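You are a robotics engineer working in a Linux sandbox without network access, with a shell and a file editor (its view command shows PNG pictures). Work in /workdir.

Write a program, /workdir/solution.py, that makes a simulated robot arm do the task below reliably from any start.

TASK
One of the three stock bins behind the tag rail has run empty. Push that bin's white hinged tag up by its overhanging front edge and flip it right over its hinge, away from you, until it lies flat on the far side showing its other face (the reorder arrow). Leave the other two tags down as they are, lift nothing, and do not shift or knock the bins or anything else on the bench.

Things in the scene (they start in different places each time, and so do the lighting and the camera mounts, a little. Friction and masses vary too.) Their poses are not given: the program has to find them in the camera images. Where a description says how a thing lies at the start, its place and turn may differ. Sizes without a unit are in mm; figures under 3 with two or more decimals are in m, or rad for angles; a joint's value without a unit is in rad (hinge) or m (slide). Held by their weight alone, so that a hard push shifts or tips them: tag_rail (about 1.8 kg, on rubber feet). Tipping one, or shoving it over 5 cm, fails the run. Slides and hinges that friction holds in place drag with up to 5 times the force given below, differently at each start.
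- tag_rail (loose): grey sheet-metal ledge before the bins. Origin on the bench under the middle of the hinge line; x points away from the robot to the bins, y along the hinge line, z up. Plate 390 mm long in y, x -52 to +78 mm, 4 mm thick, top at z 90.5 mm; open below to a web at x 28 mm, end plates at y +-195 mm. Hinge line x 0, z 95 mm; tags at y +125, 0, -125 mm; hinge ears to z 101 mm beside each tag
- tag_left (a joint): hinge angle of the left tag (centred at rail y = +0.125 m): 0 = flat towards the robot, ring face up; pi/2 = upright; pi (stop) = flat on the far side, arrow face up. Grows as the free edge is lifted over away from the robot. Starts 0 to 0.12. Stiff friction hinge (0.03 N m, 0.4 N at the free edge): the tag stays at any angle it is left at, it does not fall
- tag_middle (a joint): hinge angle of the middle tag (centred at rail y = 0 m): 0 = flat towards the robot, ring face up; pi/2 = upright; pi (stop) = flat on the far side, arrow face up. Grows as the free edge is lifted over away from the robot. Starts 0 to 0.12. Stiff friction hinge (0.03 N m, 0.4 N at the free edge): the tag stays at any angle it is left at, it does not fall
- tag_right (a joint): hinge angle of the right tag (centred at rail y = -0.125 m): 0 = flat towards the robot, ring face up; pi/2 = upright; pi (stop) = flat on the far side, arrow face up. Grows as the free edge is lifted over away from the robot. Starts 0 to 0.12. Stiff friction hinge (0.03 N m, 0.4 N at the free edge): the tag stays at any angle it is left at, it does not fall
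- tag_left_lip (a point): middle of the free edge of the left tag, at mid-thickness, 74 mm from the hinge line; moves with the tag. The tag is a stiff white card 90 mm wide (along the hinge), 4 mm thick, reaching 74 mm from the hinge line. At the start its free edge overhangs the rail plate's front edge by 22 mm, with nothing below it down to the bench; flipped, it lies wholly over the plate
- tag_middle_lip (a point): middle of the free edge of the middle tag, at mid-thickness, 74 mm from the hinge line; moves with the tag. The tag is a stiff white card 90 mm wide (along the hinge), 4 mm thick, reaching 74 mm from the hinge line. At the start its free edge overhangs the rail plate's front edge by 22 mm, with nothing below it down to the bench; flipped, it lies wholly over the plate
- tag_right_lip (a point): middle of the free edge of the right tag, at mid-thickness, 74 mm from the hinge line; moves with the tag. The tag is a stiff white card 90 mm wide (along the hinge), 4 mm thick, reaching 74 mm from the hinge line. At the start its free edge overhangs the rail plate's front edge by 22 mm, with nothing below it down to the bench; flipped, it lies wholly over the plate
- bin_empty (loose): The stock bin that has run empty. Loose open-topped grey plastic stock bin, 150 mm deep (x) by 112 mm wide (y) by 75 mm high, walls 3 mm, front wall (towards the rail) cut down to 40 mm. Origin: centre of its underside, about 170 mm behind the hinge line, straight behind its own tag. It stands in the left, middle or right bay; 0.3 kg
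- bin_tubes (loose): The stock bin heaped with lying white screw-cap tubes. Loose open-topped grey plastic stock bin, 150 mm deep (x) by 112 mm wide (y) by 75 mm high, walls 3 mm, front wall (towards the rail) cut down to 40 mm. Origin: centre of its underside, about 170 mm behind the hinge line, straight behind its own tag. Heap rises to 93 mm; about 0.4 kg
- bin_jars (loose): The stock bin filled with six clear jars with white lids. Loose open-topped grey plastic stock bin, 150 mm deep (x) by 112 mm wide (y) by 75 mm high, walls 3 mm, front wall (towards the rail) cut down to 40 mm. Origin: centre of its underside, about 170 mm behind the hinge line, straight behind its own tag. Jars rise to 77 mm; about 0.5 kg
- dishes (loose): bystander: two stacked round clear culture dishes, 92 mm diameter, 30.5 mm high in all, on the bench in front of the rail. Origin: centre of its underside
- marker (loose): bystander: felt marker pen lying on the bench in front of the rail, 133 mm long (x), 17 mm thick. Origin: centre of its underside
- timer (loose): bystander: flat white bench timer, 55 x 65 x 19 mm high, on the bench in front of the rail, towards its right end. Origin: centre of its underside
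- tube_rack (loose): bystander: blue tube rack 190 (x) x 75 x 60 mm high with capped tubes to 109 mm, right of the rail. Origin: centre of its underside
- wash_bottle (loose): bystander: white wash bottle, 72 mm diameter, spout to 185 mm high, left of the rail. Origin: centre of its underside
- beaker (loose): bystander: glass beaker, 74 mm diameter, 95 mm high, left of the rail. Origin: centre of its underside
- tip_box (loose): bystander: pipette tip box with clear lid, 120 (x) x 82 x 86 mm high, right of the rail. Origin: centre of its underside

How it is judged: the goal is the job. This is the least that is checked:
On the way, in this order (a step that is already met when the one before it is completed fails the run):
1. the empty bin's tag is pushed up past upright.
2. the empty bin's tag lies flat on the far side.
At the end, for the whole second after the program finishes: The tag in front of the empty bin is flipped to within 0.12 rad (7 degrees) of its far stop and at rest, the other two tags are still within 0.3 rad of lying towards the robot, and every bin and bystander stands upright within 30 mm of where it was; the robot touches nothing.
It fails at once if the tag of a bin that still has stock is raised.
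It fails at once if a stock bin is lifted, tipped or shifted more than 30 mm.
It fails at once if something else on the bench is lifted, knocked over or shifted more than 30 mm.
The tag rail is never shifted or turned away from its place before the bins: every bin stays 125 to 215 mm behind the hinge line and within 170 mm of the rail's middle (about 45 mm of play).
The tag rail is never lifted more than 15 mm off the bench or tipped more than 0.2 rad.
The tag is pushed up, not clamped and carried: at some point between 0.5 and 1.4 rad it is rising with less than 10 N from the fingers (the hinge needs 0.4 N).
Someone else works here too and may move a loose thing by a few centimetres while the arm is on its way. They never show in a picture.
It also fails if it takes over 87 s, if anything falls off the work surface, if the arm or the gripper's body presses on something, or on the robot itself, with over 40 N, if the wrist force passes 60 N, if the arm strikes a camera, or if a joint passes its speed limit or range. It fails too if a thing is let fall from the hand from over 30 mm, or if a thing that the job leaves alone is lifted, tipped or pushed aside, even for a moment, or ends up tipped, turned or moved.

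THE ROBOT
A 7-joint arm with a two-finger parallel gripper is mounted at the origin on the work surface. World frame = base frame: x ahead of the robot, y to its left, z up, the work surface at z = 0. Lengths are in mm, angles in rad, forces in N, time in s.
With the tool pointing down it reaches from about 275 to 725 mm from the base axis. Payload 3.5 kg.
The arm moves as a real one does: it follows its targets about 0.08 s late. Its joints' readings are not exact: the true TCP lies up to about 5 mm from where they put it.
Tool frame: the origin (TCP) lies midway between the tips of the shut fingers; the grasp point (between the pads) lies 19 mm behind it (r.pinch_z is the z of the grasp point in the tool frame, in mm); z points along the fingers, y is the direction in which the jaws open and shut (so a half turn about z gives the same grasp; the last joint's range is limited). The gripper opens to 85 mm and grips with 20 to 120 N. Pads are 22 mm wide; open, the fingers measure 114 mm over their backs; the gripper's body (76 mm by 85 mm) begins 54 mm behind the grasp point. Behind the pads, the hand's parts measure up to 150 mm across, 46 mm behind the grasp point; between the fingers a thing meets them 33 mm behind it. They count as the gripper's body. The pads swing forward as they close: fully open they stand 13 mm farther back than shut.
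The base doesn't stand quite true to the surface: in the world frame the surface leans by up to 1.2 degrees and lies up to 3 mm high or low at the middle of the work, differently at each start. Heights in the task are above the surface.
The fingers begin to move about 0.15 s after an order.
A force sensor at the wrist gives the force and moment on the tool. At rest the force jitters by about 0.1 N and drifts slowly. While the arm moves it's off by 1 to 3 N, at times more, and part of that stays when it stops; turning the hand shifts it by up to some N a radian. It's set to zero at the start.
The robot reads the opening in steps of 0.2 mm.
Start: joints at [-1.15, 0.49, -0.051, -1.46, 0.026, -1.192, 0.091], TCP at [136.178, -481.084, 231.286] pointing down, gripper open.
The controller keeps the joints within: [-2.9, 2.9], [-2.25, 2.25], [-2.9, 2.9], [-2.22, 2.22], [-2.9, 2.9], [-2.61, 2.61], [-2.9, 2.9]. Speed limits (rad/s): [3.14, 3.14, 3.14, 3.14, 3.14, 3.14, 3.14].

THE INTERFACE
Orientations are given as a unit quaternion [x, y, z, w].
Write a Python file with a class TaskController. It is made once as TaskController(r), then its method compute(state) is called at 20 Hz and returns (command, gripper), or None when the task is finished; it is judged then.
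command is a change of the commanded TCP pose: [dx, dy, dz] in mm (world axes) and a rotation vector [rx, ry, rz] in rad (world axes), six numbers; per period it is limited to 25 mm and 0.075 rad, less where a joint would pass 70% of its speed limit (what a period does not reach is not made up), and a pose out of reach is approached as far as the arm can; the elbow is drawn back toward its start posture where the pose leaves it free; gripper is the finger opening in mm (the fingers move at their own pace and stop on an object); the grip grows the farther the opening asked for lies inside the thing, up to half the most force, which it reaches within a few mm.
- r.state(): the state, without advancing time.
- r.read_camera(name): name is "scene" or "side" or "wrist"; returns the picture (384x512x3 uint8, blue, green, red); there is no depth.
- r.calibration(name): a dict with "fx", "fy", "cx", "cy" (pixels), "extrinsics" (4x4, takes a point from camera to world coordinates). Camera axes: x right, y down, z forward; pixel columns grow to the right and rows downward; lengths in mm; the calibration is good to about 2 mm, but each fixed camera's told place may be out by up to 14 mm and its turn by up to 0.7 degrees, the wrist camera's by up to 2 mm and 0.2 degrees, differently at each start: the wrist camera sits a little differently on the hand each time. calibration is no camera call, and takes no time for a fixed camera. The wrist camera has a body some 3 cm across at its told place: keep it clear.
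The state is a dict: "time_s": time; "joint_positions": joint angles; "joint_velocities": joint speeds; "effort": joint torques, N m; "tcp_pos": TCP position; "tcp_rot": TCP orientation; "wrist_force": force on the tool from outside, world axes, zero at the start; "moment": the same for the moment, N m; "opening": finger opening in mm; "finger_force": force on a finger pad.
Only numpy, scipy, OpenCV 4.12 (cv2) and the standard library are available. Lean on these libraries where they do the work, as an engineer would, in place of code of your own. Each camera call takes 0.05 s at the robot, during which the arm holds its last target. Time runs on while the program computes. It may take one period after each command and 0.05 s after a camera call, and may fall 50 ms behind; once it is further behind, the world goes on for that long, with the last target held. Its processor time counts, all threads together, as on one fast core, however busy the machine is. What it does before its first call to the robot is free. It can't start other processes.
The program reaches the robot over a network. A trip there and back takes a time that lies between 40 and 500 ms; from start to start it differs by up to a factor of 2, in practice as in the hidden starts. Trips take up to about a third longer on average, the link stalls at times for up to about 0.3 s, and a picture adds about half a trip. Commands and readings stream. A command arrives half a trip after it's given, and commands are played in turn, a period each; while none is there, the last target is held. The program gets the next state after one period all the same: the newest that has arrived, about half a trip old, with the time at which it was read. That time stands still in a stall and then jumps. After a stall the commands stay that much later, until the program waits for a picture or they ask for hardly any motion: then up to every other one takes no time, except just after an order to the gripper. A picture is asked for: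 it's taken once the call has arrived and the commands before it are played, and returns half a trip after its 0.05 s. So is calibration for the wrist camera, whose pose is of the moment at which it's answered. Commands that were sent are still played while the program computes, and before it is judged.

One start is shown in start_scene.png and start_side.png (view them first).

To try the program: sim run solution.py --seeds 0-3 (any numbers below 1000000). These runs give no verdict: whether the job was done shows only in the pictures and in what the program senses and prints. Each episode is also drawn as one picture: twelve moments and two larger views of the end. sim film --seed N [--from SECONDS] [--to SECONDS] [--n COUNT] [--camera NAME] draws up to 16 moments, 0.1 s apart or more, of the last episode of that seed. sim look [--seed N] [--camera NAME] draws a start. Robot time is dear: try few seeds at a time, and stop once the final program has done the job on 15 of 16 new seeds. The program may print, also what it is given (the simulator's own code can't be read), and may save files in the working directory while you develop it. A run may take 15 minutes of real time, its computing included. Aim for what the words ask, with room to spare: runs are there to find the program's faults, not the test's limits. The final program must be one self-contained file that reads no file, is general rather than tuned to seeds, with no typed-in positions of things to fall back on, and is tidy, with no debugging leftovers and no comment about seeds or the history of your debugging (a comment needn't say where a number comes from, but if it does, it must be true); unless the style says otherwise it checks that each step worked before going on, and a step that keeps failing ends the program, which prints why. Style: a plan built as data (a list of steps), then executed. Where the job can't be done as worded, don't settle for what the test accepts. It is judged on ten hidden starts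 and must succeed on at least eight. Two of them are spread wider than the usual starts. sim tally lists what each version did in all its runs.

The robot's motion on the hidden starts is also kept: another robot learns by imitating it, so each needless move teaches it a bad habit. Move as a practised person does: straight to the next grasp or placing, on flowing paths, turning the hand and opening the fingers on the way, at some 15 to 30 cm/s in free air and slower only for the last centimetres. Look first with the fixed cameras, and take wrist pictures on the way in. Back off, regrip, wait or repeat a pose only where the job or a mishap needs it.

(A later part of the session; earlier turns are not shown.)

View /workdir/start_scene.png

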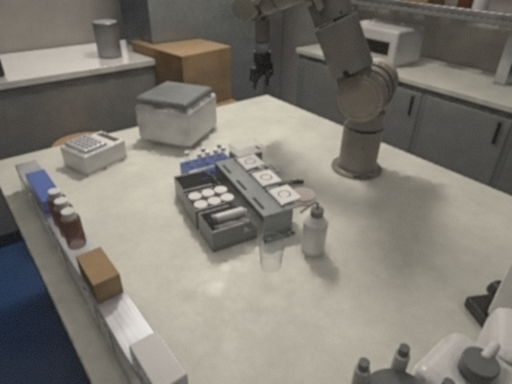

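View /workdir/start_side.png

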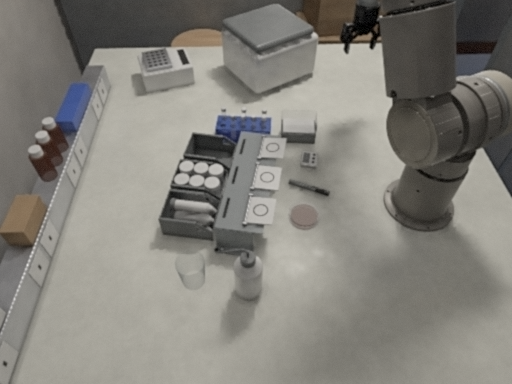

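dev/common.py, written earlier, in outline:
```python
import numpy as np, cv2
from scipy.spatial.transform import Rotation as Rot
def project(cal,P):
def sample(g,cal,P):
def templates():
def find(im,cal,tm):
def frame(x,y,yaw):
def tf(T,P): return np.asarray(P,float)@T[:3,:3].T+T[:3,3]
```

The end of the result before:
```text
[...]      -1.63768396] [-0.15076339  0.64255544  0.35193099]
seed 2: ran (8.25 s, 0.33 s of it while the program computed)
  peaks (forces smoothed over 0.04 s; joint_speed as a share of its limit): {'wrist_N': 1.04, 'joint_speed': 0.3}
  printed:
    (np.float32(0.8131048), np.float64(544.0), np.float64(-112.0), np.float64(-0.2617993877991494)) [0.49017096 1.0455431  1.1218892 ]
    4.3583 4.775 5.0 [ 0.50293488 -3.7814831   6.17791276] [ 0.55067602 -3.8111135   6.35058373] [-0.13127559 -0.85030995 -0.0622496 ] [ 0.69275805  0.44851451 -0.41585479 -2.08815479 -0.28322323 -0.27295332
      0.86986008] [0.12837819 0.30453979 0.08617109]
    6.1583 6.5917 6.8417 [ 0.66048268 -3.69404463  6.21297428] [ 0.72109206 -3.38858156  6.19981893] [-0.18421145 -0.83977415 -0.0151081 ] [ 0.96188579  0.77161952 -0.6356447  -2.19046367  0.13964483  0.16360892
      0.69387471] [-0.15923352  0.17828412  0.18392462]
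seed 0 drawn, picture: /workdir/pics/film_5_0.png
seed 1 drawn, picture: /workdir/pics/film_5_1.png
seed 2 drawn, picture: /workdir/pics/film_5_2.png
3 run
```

```bash
cd /workdir; cat > dev/t2.py <<'E'
import sys;sys.path.insert(0,'dev')
from common import *
import pickle,glob
np.set_printoptions(precision=3,suppress=True,linewidth=200)
rows=[]
for f in sorted(glob.glob('data/p1*')):
    d=pickle.load(open(f,'rb'))
    rows.append(np.hstack([cv2.resize(w[0],None,fx=1.6,fy=1.6,interpolation=cv2.INTER_CUBIC) for w in d['w']]))
    for w in d['w']:
        T=np.eye(4);T[:3,:3]=Rot.from_quat(w[3]['tcp_rot']).as_matrix();T[:3,3]=w[3]['tcp_pos']
        X=np.linalg.inv(T)@w[1]['extrinsics'];print(X[:3,3],Rot.from_matrix(X[:3,:3]).as_euler('xyz',degrees=True))
p=np.array([136.178, -481.084, 231.286])
for st,o in d['log']:
    print(st['time_s'],st['tcp_pos'],p,st['joint_positions'],st['wrist_force'])
    if o is not None:p=p+o[0][:3]
cv2.imwrite('pics/m.png',np.vstack(rows))
E
python3 dev/t2.py
```

View /workdir/pics/m.png

View /workdir/pics/film_5_1.png

```text
[  85.449    4.568 -141.831] [-19.182  -0.04   90.024]
[  85.452    4.552 -141.805] [-19.183  -0.036  90.022]
[  85.439    4.549 -141.81 ] [-19.185  -0.038  90.022]
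[  85.442    4.544 -141.804] [-19.184  -0.038  90.022]
[  85.441    4.549 -141.801] [-19.185  -0.038  90.022]
[  85.438    4.554 -141.804] [-19.185  -0.037  90.022]
0.0 [ 136.855 -479.981  227.162] [ 136.178 -481.084  231.286] [-1.15   0.498 -0.049 -1.46   0.027 -1.192  0.091] [0. 0. 0.]
1.0083 [ 136.818 -480.013  227.211] [ 136.659 -480.923  231.245] [-1.15   0.498 -0.049 -1.46   0.027 -1.192  0.091] [-0.178 -0.039  0.101]
1.0417 [ 136.82  -480.02   227.219] [ 138.082 -480.445  231.122] [-1.15   0.498 -0.049 -1.46   0.027 -1.192  0.091] [-0.211 -0.18   0.027]
1.1083 [ 136.827 -480.014  227.203] [ 140.412 -479.652  230.921] [-1.15   0.498 -0.049 -1.46   0.027 -1.192  0.091] [-0.341  0.233  0.192]
1.15 [ 136.828 -480.017  227.21 ] [ 143.615 -478.541  230.644] [-1.15   0.498 -0.049 -1.46   0.027 -1.192  0.091] [-0.089  0.13   0.105]
1.2083 [ 136.813 -480.027  227.211] [ 147.653 -477.105  230.294] [-1.15   0.498 -0.049 -1.46   0.027 -1.192  0.091] [ 0.     0.01  -0.131]
1.2417 [ 136.828 -480.019  227.209] [ 152.486 -475.334  229.873] [-1.15   0.498 -0.049 -1.46   0.027 -1.192  0.091] [-0.034 -0.003  0.206]
1.2917 [ 136.838 -480.018  227.214] [ 158.075 -473.215  229.384] [-1.15   0.498 -0.049 -1.46   0.027 -1.192  0.091] [-0.385  0.143  0.362]
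1.35 [ 137.737 -480.168  227.571] [ 164.377 -470.733  228.83 ] [-1.148  0.497 -0.049 -1.461  0.027 -1.191  0.09 ] [-0.711 -0.29  -0.446]
1.3833 [ 139.062 -480.423  228.206] [ 171.348 -467.871  228.213] [-1.146  0.495 -0.049 -1.461  0.027 -1.189  0.089] [-0.195 -0.173  0.382]
1.4583 [ 143.736 -479.332  229.216] [ 178.943 -464.611  227.535] [-1.138  0.489 -0.047 -1.467  0.027 -1.183  0.086] [-0.392  0.273  0.02 ]
1.4667 [ 144.44  -479.077  229.24 ] [ 187.114 -460.935  226.801] [-1.137  0.489 -0.047 -1.468  0.027 -1.183  0.086] [-0.336  0.126 -0.059]
1.5417 [ 151.973 -475.904  229.08 ] [ 195.814 -456.823  226.011] [-1.126  0.482 -0.042 -1.477  0.029 -1.175  0.082] [-0.147  0.19   0.319]
1.5917 [ 157.897 -473.544  228.83 ] [ 204.992 -452.258  225.169] [-1.118  0.478 -0.039 -1.484  0.031 -1.169  0.078] [-0.772  0.776 -0.233]
1.65 [ 165.501 -470.502  228.404] [ 214.598 -447.222  224.277] [-1.106  0.472 -0.036 -1.493  0.033 -1.161  0.074] [-0.717  0.718  0.015]
1.7083 [ 173.932 -466.979  227.839] [ 224.58  -441.7    223.338] [-1.093  0.466 -0.031 -1.502  0.035 -1.151  0.068] [-0.643 -0.368 -0.271]
1.7583 [ 181.818 -463.518  227.249] [ 234.884 -435.677  222.355] [-1.081  0.461 -0.027 -1.511  0.037 -1.143  0.064] [-0.791 -0.303  0.008]
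1.8 [ 188.44  -460.484  226.762] [ 245.458 -429.141  221.329] [-1.071  0.456 -0.024 -1.519  0.039 -1.135  0.06 ] [-0.258  0.607  0.881]
1.825 [ 192.247 -458.708  226.453] [ 256.246 -422.084  220.265] [-1.065  0.454 -0.022 -1.524  0.04  -1.131  0.057] [-0.009  0.305  0.894]
1.8667 [ 198.875 -455.433  225.801] [ 267.194 -414.499  219.164] [-1.054  0.449 -0.019 -1.532  0.042 -1.122  0.052] [-1.079  0.117  1.653]
1.9167 [ 208.184 -450.795  224.971] [ 278.248 -406.383  218.028] [-1.04   0.443 -0.015 -1.543  0.044 -1.111  0.046] [-0.286 -0.145  0.637]
2.0 [ 224.901 -441.664  223.441] [ 289.353 -397.735  216.862] [-1.012  0.432 -0.006 -1.564  0.049 -1.091  0.035] [-0.014  0.029 -0.132]
2.0583 [ 236.954 -434.572  222.36 ] [ 300.456 -388.559  215.666] [-0.992  0.424 -0.    -1.579  0.053 -1.075  0.027] [-0.831  0.011  0.102]
2.1 [ 245.805 -429.112  221.562] [ 311.505 -378.862  214.445] [-0.977  0.417  0.004 -1.591  0.055 -1.064  0.021] [0.001 0.142 0.321]
2.1583 [ 258.404 -420.851  220.379] [ 322.447 -368.656  213.2  ] [-0.955  0.409  0.01  -1.607  0.059 -1.046  0.011] [ 0.499  0.385 -0.425]
2.2083 [ 269.352 -413.185  219.33 ] [ 333.232 -357.955  211.934] [-0.935  0.401  0.016 -1.622  0.063 -1.031  0.003] [ 0.78   0.925 -0.196]
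2.2583 [ 280.423 -404.989  218.241] [ 343.814 -346.777  210.649] [-0.915  0.393  0.021 -1.637  0.066 -1.015 -0.005] [0.951 0.731 0.234]
2.3083 [ 291.542 -396.249  217.117] [ 354.146 -335.145  209.349] [-0.893  0.385  0.027 -1.653  0.07  -0.998 -0.014] [0.832 0.115 0.805]
2.3583 [ 302.639 -386.995  215.976] [ 364.185 -323.085  208.036] [-0.872  0.376  0.032 -1.67   0.074 -0.981 -0.023] [0.051 0.052 0.719]
2.4 [ 311.839 -378.89   215.007] [ 373.891 -310.625  206.713] [-0.853  0.37   0.037 -1.683  0.077 -0.967 -0.031] [ 0.253 -0.558  1.202]
2.45 [ 322.8   -368.687  213.819] [ 383.227 -297.798  205.381] [-0.83   0.361  0.043 -1.7    0.081 -0.948 -0.04 ] [ 0.084 -0.677  0.42 ]
2.4917 [ 331.794 -359.804  212.819] [ 392.159 -284.64   204.045] [-0.811  0.354  0.048 -1.715  0.084 -0.933 -0.048] [0.463 0.726 0.117]
2.55 [ 344.174 -346.817  211.389] [ 400.658 -271.189  202.705] [-0.783  0.344  0.054 -1.735  0.089 -0.911 -0.059] [ 0.167  0.443 -0.285]
2.6 [ 354.517 -335.192  210.154] [ 408.698 -257.487  201.366] [-0.758  0.336  0.06  -1.753  0.093 -0.891 -0.069] [-0.177  0.61   0.418]
2.6583 [ 365.305 -321.855  208.913] [ 416.258 -243.575  200.029] [-0.731  0.326  0.066 -1.772  0.097 -0.871 -0.079] [1.385 1.887 1.062]
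2.7083 [ 372.593 -312.653  207.849] [ 423.319 -229.5    198.698] [-0.711  0.32   0.07  -1.786  0.1   -0.854 -0.088] [-0.757 -2.196  0.857]
2.7583 [ 381.598 -300.755  206.572] [ 429.869 -215.307  197.374] [-0.687  0.312  0.074 -1.804  0.104 -0.834 -0.097] [-0.79  -0.663  1.534]
2.8 [ 389.718 -289.528  205.622] [ 435.899 -201.044  196.061] [-0.664  0.305  0.079 -1.819  0.107 -0.816 -0.105] [0.597 0.12  1.452]
2.8583 [ 399.638 -273.646  203.952] [ 441.405 -186.76   194.761] [-0.633  0.296  0.086 -1.84   0.112 -0.792 -0.117] [ 0.67   0.59  -0.637]
2.8917 [ 405.111 -264.432  203.074] [ 446.386 -172.503  193.477] [-0.615  0.291  0.089 -1.853  0.114 -0.778 -0.123] [-0.145  0.772  0.461]
2.9417 [ 412.974 -250.533  201.848] [ 450.847 -158.324  192.211] [-0.588  0.283  0.094 -1.871  0.118 -0.757 -0.133] [-0.389  0.091  0.796]
3.0 [ 421.468 -234.242  200.374] [ 454.797 -144.269  190.966] [-0.556  0.274  0.1   -1.892  0.122 -0.732 -0.143] [-0.678  0.074  0.141]
3.05 [ 428.234 -220.06   199.124] [ 458.248 -130.389  189.744] [-0.528  0.267  0.104 -1.91   0.125 -0.71  -0.152] [ 0.148 -0.581 -0.418]
3.1083 [ 435.435 -203.423  197.64 ] [ 461.216 -116.73   188.549] [-0.495  0.259  0.109 -1.93   0.129 -0.685 -0.162] [ 0.721 -0.182 -0.103]
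3.1583 [ 441.043 -189.128  196.387] [ 463.721 -103.34   187.382] [-0.467  0.252  0.113 -1.947  0.132 -0.664 -0.171] [ 0.92  -0.148  0.2  ]
3.2 [ 445.314 -177.225  195.352] [465.787 -90.263 186.247] [-0.443  0.247  0.116 -1.962  0.134 -0.646 -0.177] [ 1.3    0.66  -0.624]
3.25 [ 449.949 -162.98   194.116] [467.44  -77.544 185.146] [-0.415  0.241  0.119 -1.978  0.136 -0.625 -0.185] [ 0.885  1.319 -0.563]
3.3 [ 454.092 -148.856  192.917] [468.709 -65.225 184.081] [-0.386  0.235  0.122 -1.995  0.138 -0.604 -0.192] [-0.037  0.76  -0.153]
3.3417 [ 457.152 -137.203  191.926] [469.624 -53.346 183.056] [-0.363  0.231  0.125 -2.008  0.139 -0.587 -0.197] [-0.376  0.585 -0.411]
3.3917 [ 460.36  -123.411  190.748] [470.221 -41.948 182.073] [-0.334  0.226  0.127 -2.024  0.141 -0.567 -0.203] [0.51  0.119 0.11 ]
3.45 [ 463.53  -107.604  189.426] [470.533 -31.066 181.134] [-0.301  0.22   0.129 -2.041  0.142 -0.544 -0.21 ] [0.09  1.09  0.814]
3.4917 [465.405 -96.569 188.5  ] [470.596 -20.737 180.242] [-0.277  0.217  0.13  -2.053  0.142 -0.527 -0.214] [ 0.18   0.283 -0.653]
3.5417 [467.268 -83.633 187.412] [470.449 -10.994 179.4  ] [-0.249  0.213  0.131 -2.067  0.142 -0.508 -0.218] [-0.909  0.534 -0.677]
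3.6083 [469.139 -66.929 186.007] [470.128  -1.87  178.61 ] [-0.211  0.208  0.132 -2.085  0.142 -0.483 -0.223] [ 0.177  0.929 -0.754]
3.65 [469.978 -56.707 185.137] [469.67    6.605 177.875] [-0.188  0.206  0.132 -2.095  0.142 -0.469 -0.226] [-0.047  0.673 -0.742]
3.7083 [470.995 -42.307 183.939] [469.114  14.401 177.198] [-0.156  0.203  0.132 -2.109  0.142 -0.449 -0.229] [ 0.275  1.037 -0.155]
3.75 [471.453 -32.505 183.148] [468.494  21.49  176.581] [-0.132  0.202  0.13  -2.118  0.142 -0.435 -0.231] [1.431 1.441 0.063]
3.7917 [471.547 -23.579 182.402] [467.847  27.845 176.026] [-0.109  0.201  0.127 -2.126  0.142 -0.422 -0.233] [0.674 1.163 0.337]
3.85 [471.357 -11.897 181.371] [467.204  33.439 175.537] [-0.077  0.2    0.122 -2.136  0.142 -0.405 -0.236] [ 0.437  1.324 -0.285]
3.8917 [471.061  -4.067 180.692] [466.597  38.245 175.117] [-0.054  0.2    0.117 -2.142  0.142 -0.393 -0.238] [-0.265  0.67   0.23 ]
3.9333 [470.713   3.313 180.125] [466.055  42.238 174.766] [-0.031  0.2    0.111 -2.148  0.142 -0.382 -0.24 ] [-0.897  1.11  -1.051]
4.0 [470.22   14.162 179.807] [465.602  45.391 174.489] [ 0.004  0.2    0.101 -2.156  0.142 -0.367 -0.244] [-0.279  1.331 -0.3  ]
4.05 [469.834  21.406 179.734] [465.26   47.678 174.288] [ 0.029  0.2    0.093 -2.16   0.142 -0.356 -0.247] [-0.066  1.563  0.45 ]
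4.1 [469.345  27.927 179.457] [465.046  49.07  174.166] [ 0.053  0.201  0.084 -2.164  0.143 -0.347 -0.25 ] [-0.332  1.059  0.037]
4.1417 [468.809  32.883 179.07 ] [464.972  49.541 174.124] [ 0.071  0.203  0.076 -2.166  0.144 -0.34  -0.253] [0.175 1.461 0.614]
4.2 [468.006  38.998 178.507] [464.972  49.541 174.124] [ 0.095  0.205  0.066 -2.168  0.147 -0.332 -0.257] [-0.271  0.658  0.256]
4.2417 [467.482  42.67  178.147] [464.972  49.541 174.124] [ 0.11   0.207  0.059 -2.169  0.149 -0.327 -0.26 ] [-0.04   1.106  0.13 ]
4.3083 [466.777  47.355 177.689] [464.972  49.541 174.124] [ 0.131  0.21   0.049 -2.17   0.153 -0.321 -0.264] [0.273 0.979 0.127]
4.975 [465.075  49.394 174.298] [464.938  49.529 173.798] [ 0.171  0.227  0.01  -2.159  0.176 -0.319 -0.288] [-0.167  0.675  0.416]
5.0417 [465.069  49.387 174.309] [464.839  49.497 172.864] [ 0.171  0.227  0.01  -2.159  0.176 -0.319 -0.288] [-0.216  0.839  0.61 ]
5.075 [465.055  49.392 174.302] [464.683  49.446 171.391] [ 0.171  0.227  0.01  -2.159  0.176 -0.319 -0.288] [-0.144  0.895  0.415]
5.125 [465.03   49.391 174.282] [464.478  49.379 169.444] [ 0.171  0.227  0.01  -2.159  0.176 -0.319 -0.288] [-0.047  0.718  0.562]
5.175 [465.02   49.402 174.244] [464.23   49.298 167.093] [ 0.171  0.227  0.01  -2.159  0.176 -0.319 -0.288] [-0.187  0.767  0.489]
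5.2417 [464.823  49.623 173.952] [463.945  49.205 164.404] [ 0.172  0.228  0.009 -2.159  0.177 -0.319 -0.291] [-0.01   0.824  0.521]
5.2667 [464.503  49.938 173.649] [463.633  49.103 161.446] [ 0.173  0.228  0.008 -2.158  0.18  -0.319 -0.294] [-0.157  1.268  0.37 ]
5.3333 [464.949  50.097 173.038] [463.299  48.994 158.284] [ 0.177  0.231  0.002 -2.159  0.194 -0.311 -0.308] [-1.01   0.971  0.143]
5.375 [466.477  50.038 172.871] [462.951  48.881 154.988] [ 0.178  0.234 -0.002 -2.16   0.207 -0.301 -0.322] [0.552 0.572 0.581]
5.425 [466.847  50.002 171.373] [462.595  48.766 151.624] [ 0.178  0.237 -0.005 -2.164  0.227 -0.286 -0.344] [0.168 0.559 0.393]
5.4833 [466.093  50.428 168.386] [462.24   48.65  148.261] [ 0.177  0.241 -0.007 -2.173  0.258 -0.265 -0.378] [-0.13   1.205  0.389]
5.5333 [465.45   50.65  165.545] [461.891  48.537 144.964] [ 0.174  0.245 -0.006 -2.181  0.292 -0.246 -0.416] [0.435 1.564 0.85 ]
5.5917 [464.68   49.562 161.98 ] [461.557  48.429 141.803] [ 0.165  0.249 -0.005 -2.191  0.344 -0.222 -0.474] [-0.158  0.725  0.317]
5.6333 [464.244  49.339 159.278] [461.244  48.328 138.844] [ 0.156  0.253 -0.002 -2.197  0.391 -0.205 -0.527] [0.174 1.108 0.562]
5.6833 [463.738  49.374 155.875] [460.96   48.236 136.156] [ 0.14   0.257  0.005 -2.202  0.459 -0.187 -0.603] [-0.14   0.997  0.125]
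5.7333 [463.322  49.436 152.434] [460.712  48.155 133.804] [ 0.119  0.261  0.015 -2.207  0.54  -0.172 -0.696] [-0.394  1.364  0.519]
5.7833 [462.917  49.392 149.003] [460.506  48.089 131.858] [ 0.092  0.265  0.028 -2.21   0.631 -0.161 -0.8  ] [-0.064  0.847 -0.162]
5.8417 [462.524  49.28  145.408] [460.35   48.039 130.384] [ 0.055  0.268  0.045 -2.212  0.74  -0.154 -0.926] [0.004 1.043 0.171]
5.8667 [462.39   48.97  144.058] [460.251  48.007 129.451] [ 0.04   0.27   0.052 -2.213  0.781 -0.153 -0.97 ] [-0.003  0.435 -0.055]
5.925 [462.401  49.108 142.002] [460.217  47.996 129.124] [ 0.009  0.272  0.065 -2.214  0.867 -0.152 -1.079] [-0.801  2.108 -0.026]
5.9917 [462.803  47.841 139.691] [460.217  47.996 129.124] [-0.031  0.276  0.077 -2.215  0.983 -0.154 -1.22 ] [-0.919 -0.193  0.371]
6.0417 [462.395  47.968 137.631] [460.217  47.996 129.124] [-0.06   0.281  0.082 -2.215  1.074 -0.161 -1.329] [-0.085  0.674  0.466]
6.0917 [462.147  47.757 135.752] [460.217  47.996 129.124] [-0.086  0.286  0.083 -2.216  1.16  -0.17  -1.435] [-0.104  0.698  0.379]
```

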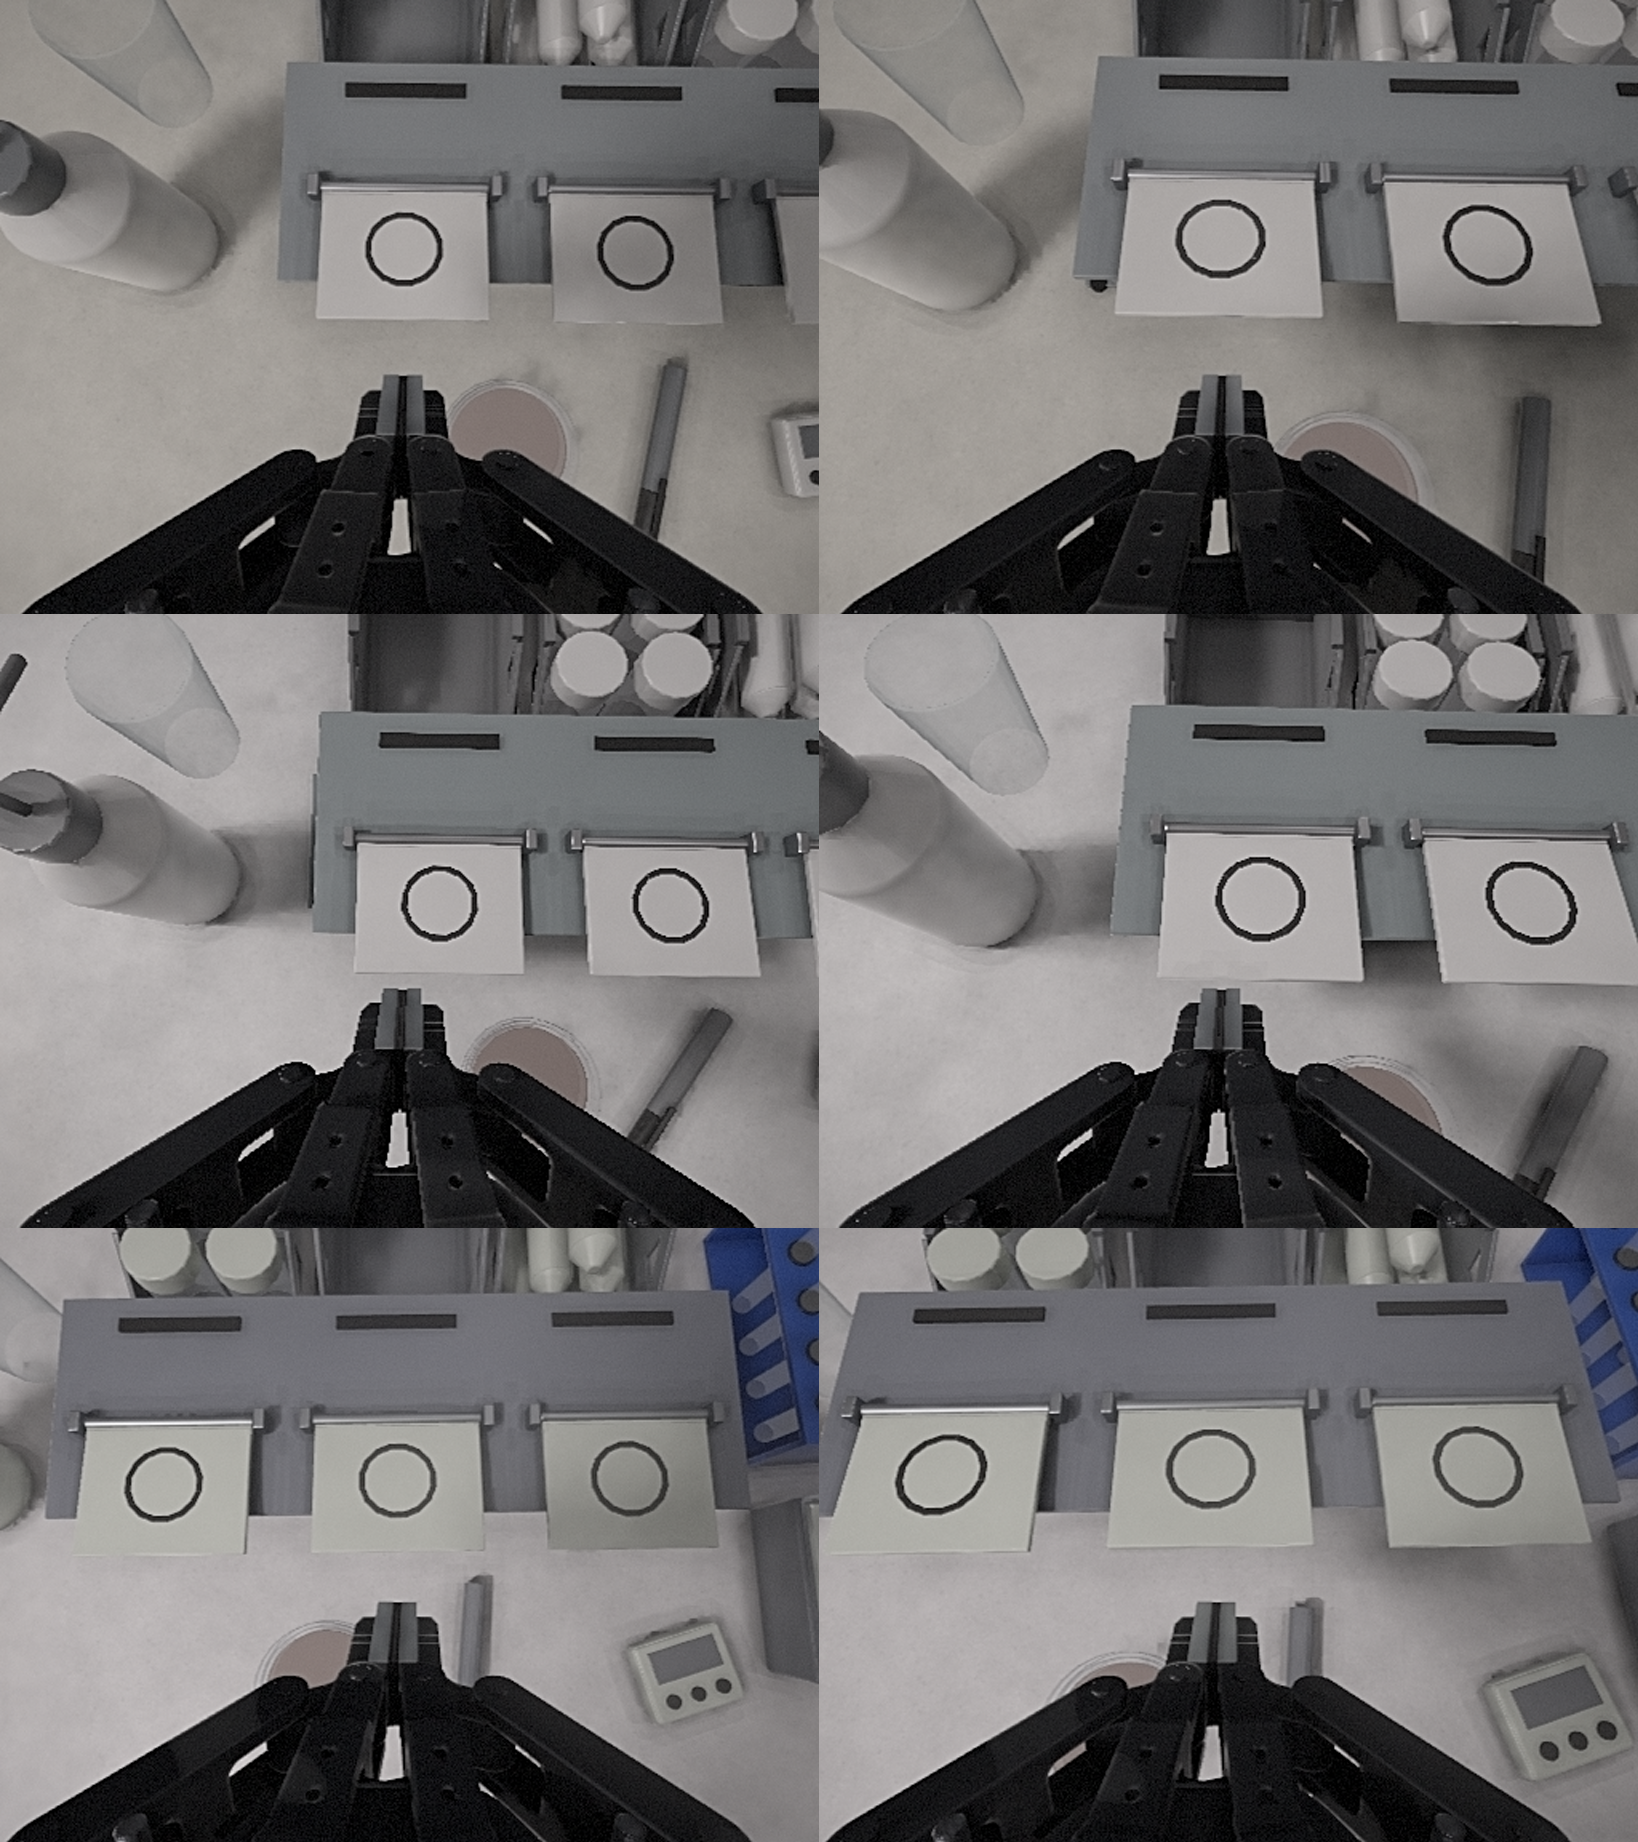

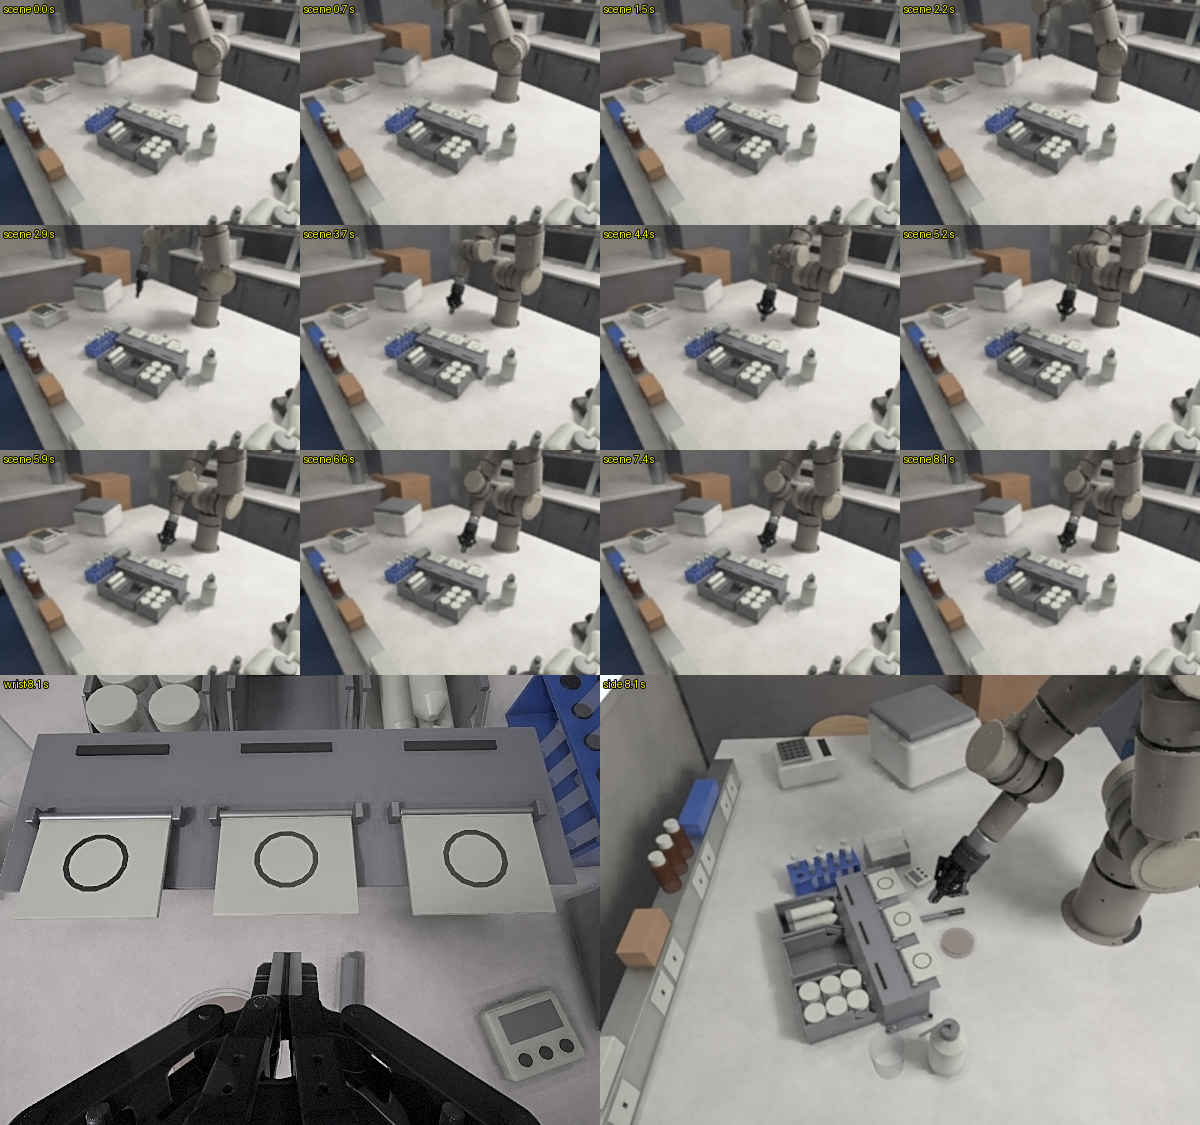

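```bash
cd /workdir; cat > dev/kin.py <<'E'
import sys;sys.path.insert(0,'dev')
from common import *
import pickle,glob,itertools
np.set_printoptions(precision=3,suppress=True,linewidth=200)
L=[st for f in sorted(glob.glob('data/p1*')) for st,o in pickle.load(open(f,'rb'))['log']]
Q=np.array([s['joint_positions'] for s in L]);P=np.array([s['tcp_pos'] for s in L]);R=Rot.from_quat([s['tcp_rot'] for s in L])
best=[]
for sg in itertools.product([1,-1],repeat=6):
    sg=(1,)+sg
    Rs=[Rot.identity(len(Q))]
    for i,a in enumerate('zyzyzyz'): Rs.append(Rs[-1]*Rot.from_euler(a,sg[i]*Q[:,i]))
    D=Rs[-1].inv()*R
    best.append(((D*D.mean().inv()).magnitude().max(),sg,D.mean().as_rotvec(),Rs))
best.sort(key=lambda b:b[0]);print(best[0][:3],best[1][:3])
Rs=best[0][3]
A=np.concatenate([r.as_matrix() for r in Rs],2).reshape(-1,24)
cols=[2,3,4,8,9,10,14,15,16,20,21,22]
x,res,*_=np.linalg.lstsq(A[:,cols],P.ravel(),rcond=None);print(x.reshape(-1,3),abs(A[:,cols]@x-P.ravel()).max())
E
python3 dev/kin.py
```

```text
(np.float64(6.815084852519073e-16), (1, 1, 1, -1, 1, -1, 1), array([0.   , 0.   , 3.142])) (np.float64(0.6922807871458001), (1, -1, 1, 1, 1, 1, 1), array([-0.845,  0.086,  3.024]))
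[[344.71   0.   119.4 ]
 [416.69  -0.   -99.33]
 [331.13  -0.   -76.06]
 [361.09  -0.     0.  ]] 8.526512829121202e-13
```

```bash
cd /workdir; cat > dev/t3.py <<'E'
import sys;sys.path.insert(0,'dev')
from common import *
import pickle,glob
np.set_printoptions(precision=3,suppress=True,linewidth=200)
for f in sorted(glob.glob('data/p1*'))[:2]:
    d=pickle.load(open(f,'rb'));print(f)
    for st,o in d['log'][::3]:
        print(st['time_s'],st['tcp_pos'],st['joint_positions'])
E
python3 dev/t3.py
```

```text
data/p1_503832.pkl
0.0 [ 135.907 -477.064  225.239] [-1.149  0.498 -0.049 -1.467  0.027 -1.192  0.091]
1.0 [ 135.856 -477.116  225.283] [-1.15   0.498 -0.049 -1.467  0.027 -1.192  0.091]
1.15 [ 135.87  -477.108  225.281] [-1.15   0.498 -0.049 -1.467  0.027 -1.192  0.091]
1.3083 [ 140.663 -477.891  227.406] [-1.141  0.492 -0.049 -1.469  0.027 -1.185  0.092]
1.4667 [ 149.595 -475.303  228.897] [-1.123  0.481 -0.049 -1.482  0.028 -1.171  0.095]
1.6 [ 165.722 -468.846  227.915] [-1.094  0.468 -0.045 -1.503  0.031 -1.149  0.099]
1.7667 [ 190.093 -457.74   226.014] [-1.046  0.449 -0.041 -1.538  0.035 -1.113  0.106]
1.8917 [ 211.159 -446.495  223.976] [-1.002  0.433 -0.037 -1.57   0.038 -1.079  0.113]
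2.0667 [ 243.718 -426.417  220.707] [-0.93   0.407 -0.033 -1.622  0.042 -1.024  0.126]
2.225 [ 274.771 -403.634  217.379] [-0.854  0.382 -0.029 -1.675  0.043 -0.966  0.142]
2.375 [ 304.685 -377.691  213.883] [-0.773  0.357 -0.027 -1.729  0.043 -0.905  0.161]
2.5167 [ 331.742 -350.088  210.478] [-0.69   0.334 -0.027 -1.783  0.038 -0.844  0.186]
2.6667 [ 358.925 -317.625  206.734] [-0.593  0.31  -0.027 -1.841  0.026 -0.776  0.219]
2.8 [ 380.644 -286.693  203.37 ] [-0.501  0.292 -0.03  -1.894  0.01  -0.714  0.256]
2.9667 [ 403.304 -246.935  199.272] [-0.378  0.272 -0.041 -1.958 -0.021 -0.635  0.315]
3.1167 [ 419.887 -210.554  195.655] [-0.258  0.261 -0.059 -2.013 -0.06  -0.564  0.382]
3.25 [ 431.483 -178.619  192.54 ] [-0.145  0.256 -0.084 -2.058 -0.103 -0.504  0.451]
3.4167 [ 442.397 -140.428  190.015] [ 0.005  0.257 -0.13  -2.107 -0.166 -0.433  0.548]
3.575 [ 448.799 -107.12   186.937] [ 0.158  0.272 -0.194 -2.141 -0.223 -0.373  0.639]
3.725 [452.147 -79.277 184.029] [ 0.304  0.298 -0.269 -2.161 -0.261 -0.323  0.711]
3.8583 [453.555 -58.267 181.787] [ 0.423  0.326 -0.335 -2.171 -0.277 -0.286  0.757]
4.0167 [454.197 -38.768 179.772] [ 0.538  0.359 -0.401 -2.175 -0.279 -0.253  0.788]
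4.175 [453.892 -25.788 178.202] [ 0.616  0.385 -0.445 -2.175 -0.265 -0.232  0.798]
4.8667 [452.647 -23.853 176.15 ] [ 0.656  0.409 -0.479 -2.166 -0.224 -0.226  0.772]
5.025 [452.455 -23.947 176.037] [ 0.657  0.41  -0.48  -2.166 -0.222 -0.226  0.771]
5.1667 [454.277 -22.96  175.144] [ 0.682  0.428 -0.504 -2.167 -0.2   -0.201  0.762]
5.325 [453.466 -22.747 168.49 ] [ 0.737  0.479 -0.556 -2.184 -0.149 -0.13   0.743]
5.4667 [451.973 -22.609 159.187] [ 0.793  0.545 -0.603 -2.203 -0.042 -0.045  0.681]
5.6167 [450.664 -22.044 148.42 ] [ 0.828  0.607 -0.621 -2.212  0.143  0.032  0.543]
5.7417 [450.176 -22.956 141.83 ] [ 0.833  0.635 -0.614 -2.214  0.305  0.081  0.403]
5.9167 [449.46  -21.327 133.464] [ 0.814  0.645 -0.578 -2.215  0.496  0.132  0.222]
data/p1_543888.pkl
0.0 [ 135.965 -477.062  225.233] [-1.149  0.498 -0.049 -1.467  0.027 -1.192  0.091]
1.1333 [ 135.909 -477.087  225.276] [-1.149  0.498 -0.049 -1.467  0.027 -1.192  0.091]
1.3 [ 135.922 -477.094  225.283] [-1.149  0.498 -0.049 -1.467  0.027 -1.192  0.091]
1.425 [ 136.991 -477.303  225.638] [-1.147  0.497 -0.049 -1.467  0.027 -1.191  0.091]
1.6083 [ 149.707 -476.03   228.608] [-1.124  0.484 -0.047 -1.477  0.027 -1.174  0.096]
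1.7583 [ 169.127 -469.479  227.858] [-1.091  0.471 -0.042 -1.498  0.03  -1.151  0.102]
1.9083 [ 193.083 -459.824  226.195] [-1.047  0.457 -0.035 -1.525  0.033 -1.121  0.111]
2.0667 [ 221.281 -446.515  223.789] [-0.992  0.439 -0.029 -1.56   0.036 -1.082  0.123]
2.2083 [ 249.707 -430.494  221.269] [-0.933  0.422 -0.023 -1.595  0.038 -1.041  0.136]
2.35 [ 280.132 -410.649  218.369] [-0.864  0.403 -0.018 -1.637  0.038 -0.993  0.153]
2.5083 [ 316.025 -382.335  214.679] [-0.776  0.38  -0.012 -1.688  0.038 -0.932  0.178]
2.6583 [ 348.648 -351.594  211.139] [-0.684  0.359 -0.009 -1.74   0.031 -0.869  0.208]
2.8083 [ 379.292 -316.844  207.474] [-0.583  0.339 -0.009 -1.793  0.018 -0.802  0.246]
2.9667 [ 409.396 -275.614  203.393] [-0.467  0.321 -0.01  -1.85  -0.004 -0.73   0.296]
3.0667 [ 425.366 -248.89   200.906] [-0.389  0.312 -0.015 -1.885 -0.023 -0.683  0.334]
3.25 [ 449.805 -198.368  196.415] [-0.237  0.301 -0.034 -1.947 -0.069 -0.599  0.417]
3.4167 [ 466.262 -152.39   192.627] [-0.088  0.299 -0.065 -1.997 -0.123 -0.526  0.507]
3.5417 [ 475.588 -119.009  191.122] [ 0.028  0.302 -0.098 -2.029 -0.169 -0.476  0.581]
3.7083 [483.063 -77.292 187.512] [ 0.187  0.318 -0.155 -2.062 -0.229 -0.415  0.679]
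3.8583 [486.463 -43.735 184.571] [ 0.326  0.341 -0.215 -2.082 -0.275 -0.369  0.759]
4.0 [487.487 -16.546 182.112] [ 0.447  0.367 -0.274 -2.093 -0.305 -0.333  0.82 ]
4.1583 [487.141   7.681 179.851] [ 0.56   0.397 -0.332 -2.098 -0.319 -0.302  0.866]
4.2833 [486.468  21.529 178.586] [ 0.626  0.417 -0.367 -2.099 -0.32  -0.285  0.885]
5.075 [485.012  29.429 176.137] [ 0.693  0.449 -0.416 -2.088 -0.283 -0.273  0.87 ]
5.2417 [484.84   29.309 176.08 ] [ 0.693  0.449 -0.416 -2.088 -0.283 -0.274  0.87 ]
5.4083 [485.475  29.635 175.717] [ 0.709  0.459 -0.432 -2.088 -0.273 -0.261  0.867]
5.5583 [486.326  30.453 170.763] [ 0.762  0.501 -0.487 -2.104 -0.255 -0.196  0.876]
5.7083 [485.152  31.033 162.096] [ 0.83   0.566 -0.553 -2.129 -0.216 -0.104  0.882]
5.8667 [483.793  31.446 150.901] [ 0.898  0.652 -0.613 -2.158 -0.139  0.007  0.867]
5.9833 [482.814  31.933 142.824] [ 0.934  0.709 -0.637 -2.177 -0.065  0.079  0.838]
6.1583 [482.325  32.74  135.008] [ 0.959  0.759 -0.644 -2.19   0.033  0.144  0.783]
```

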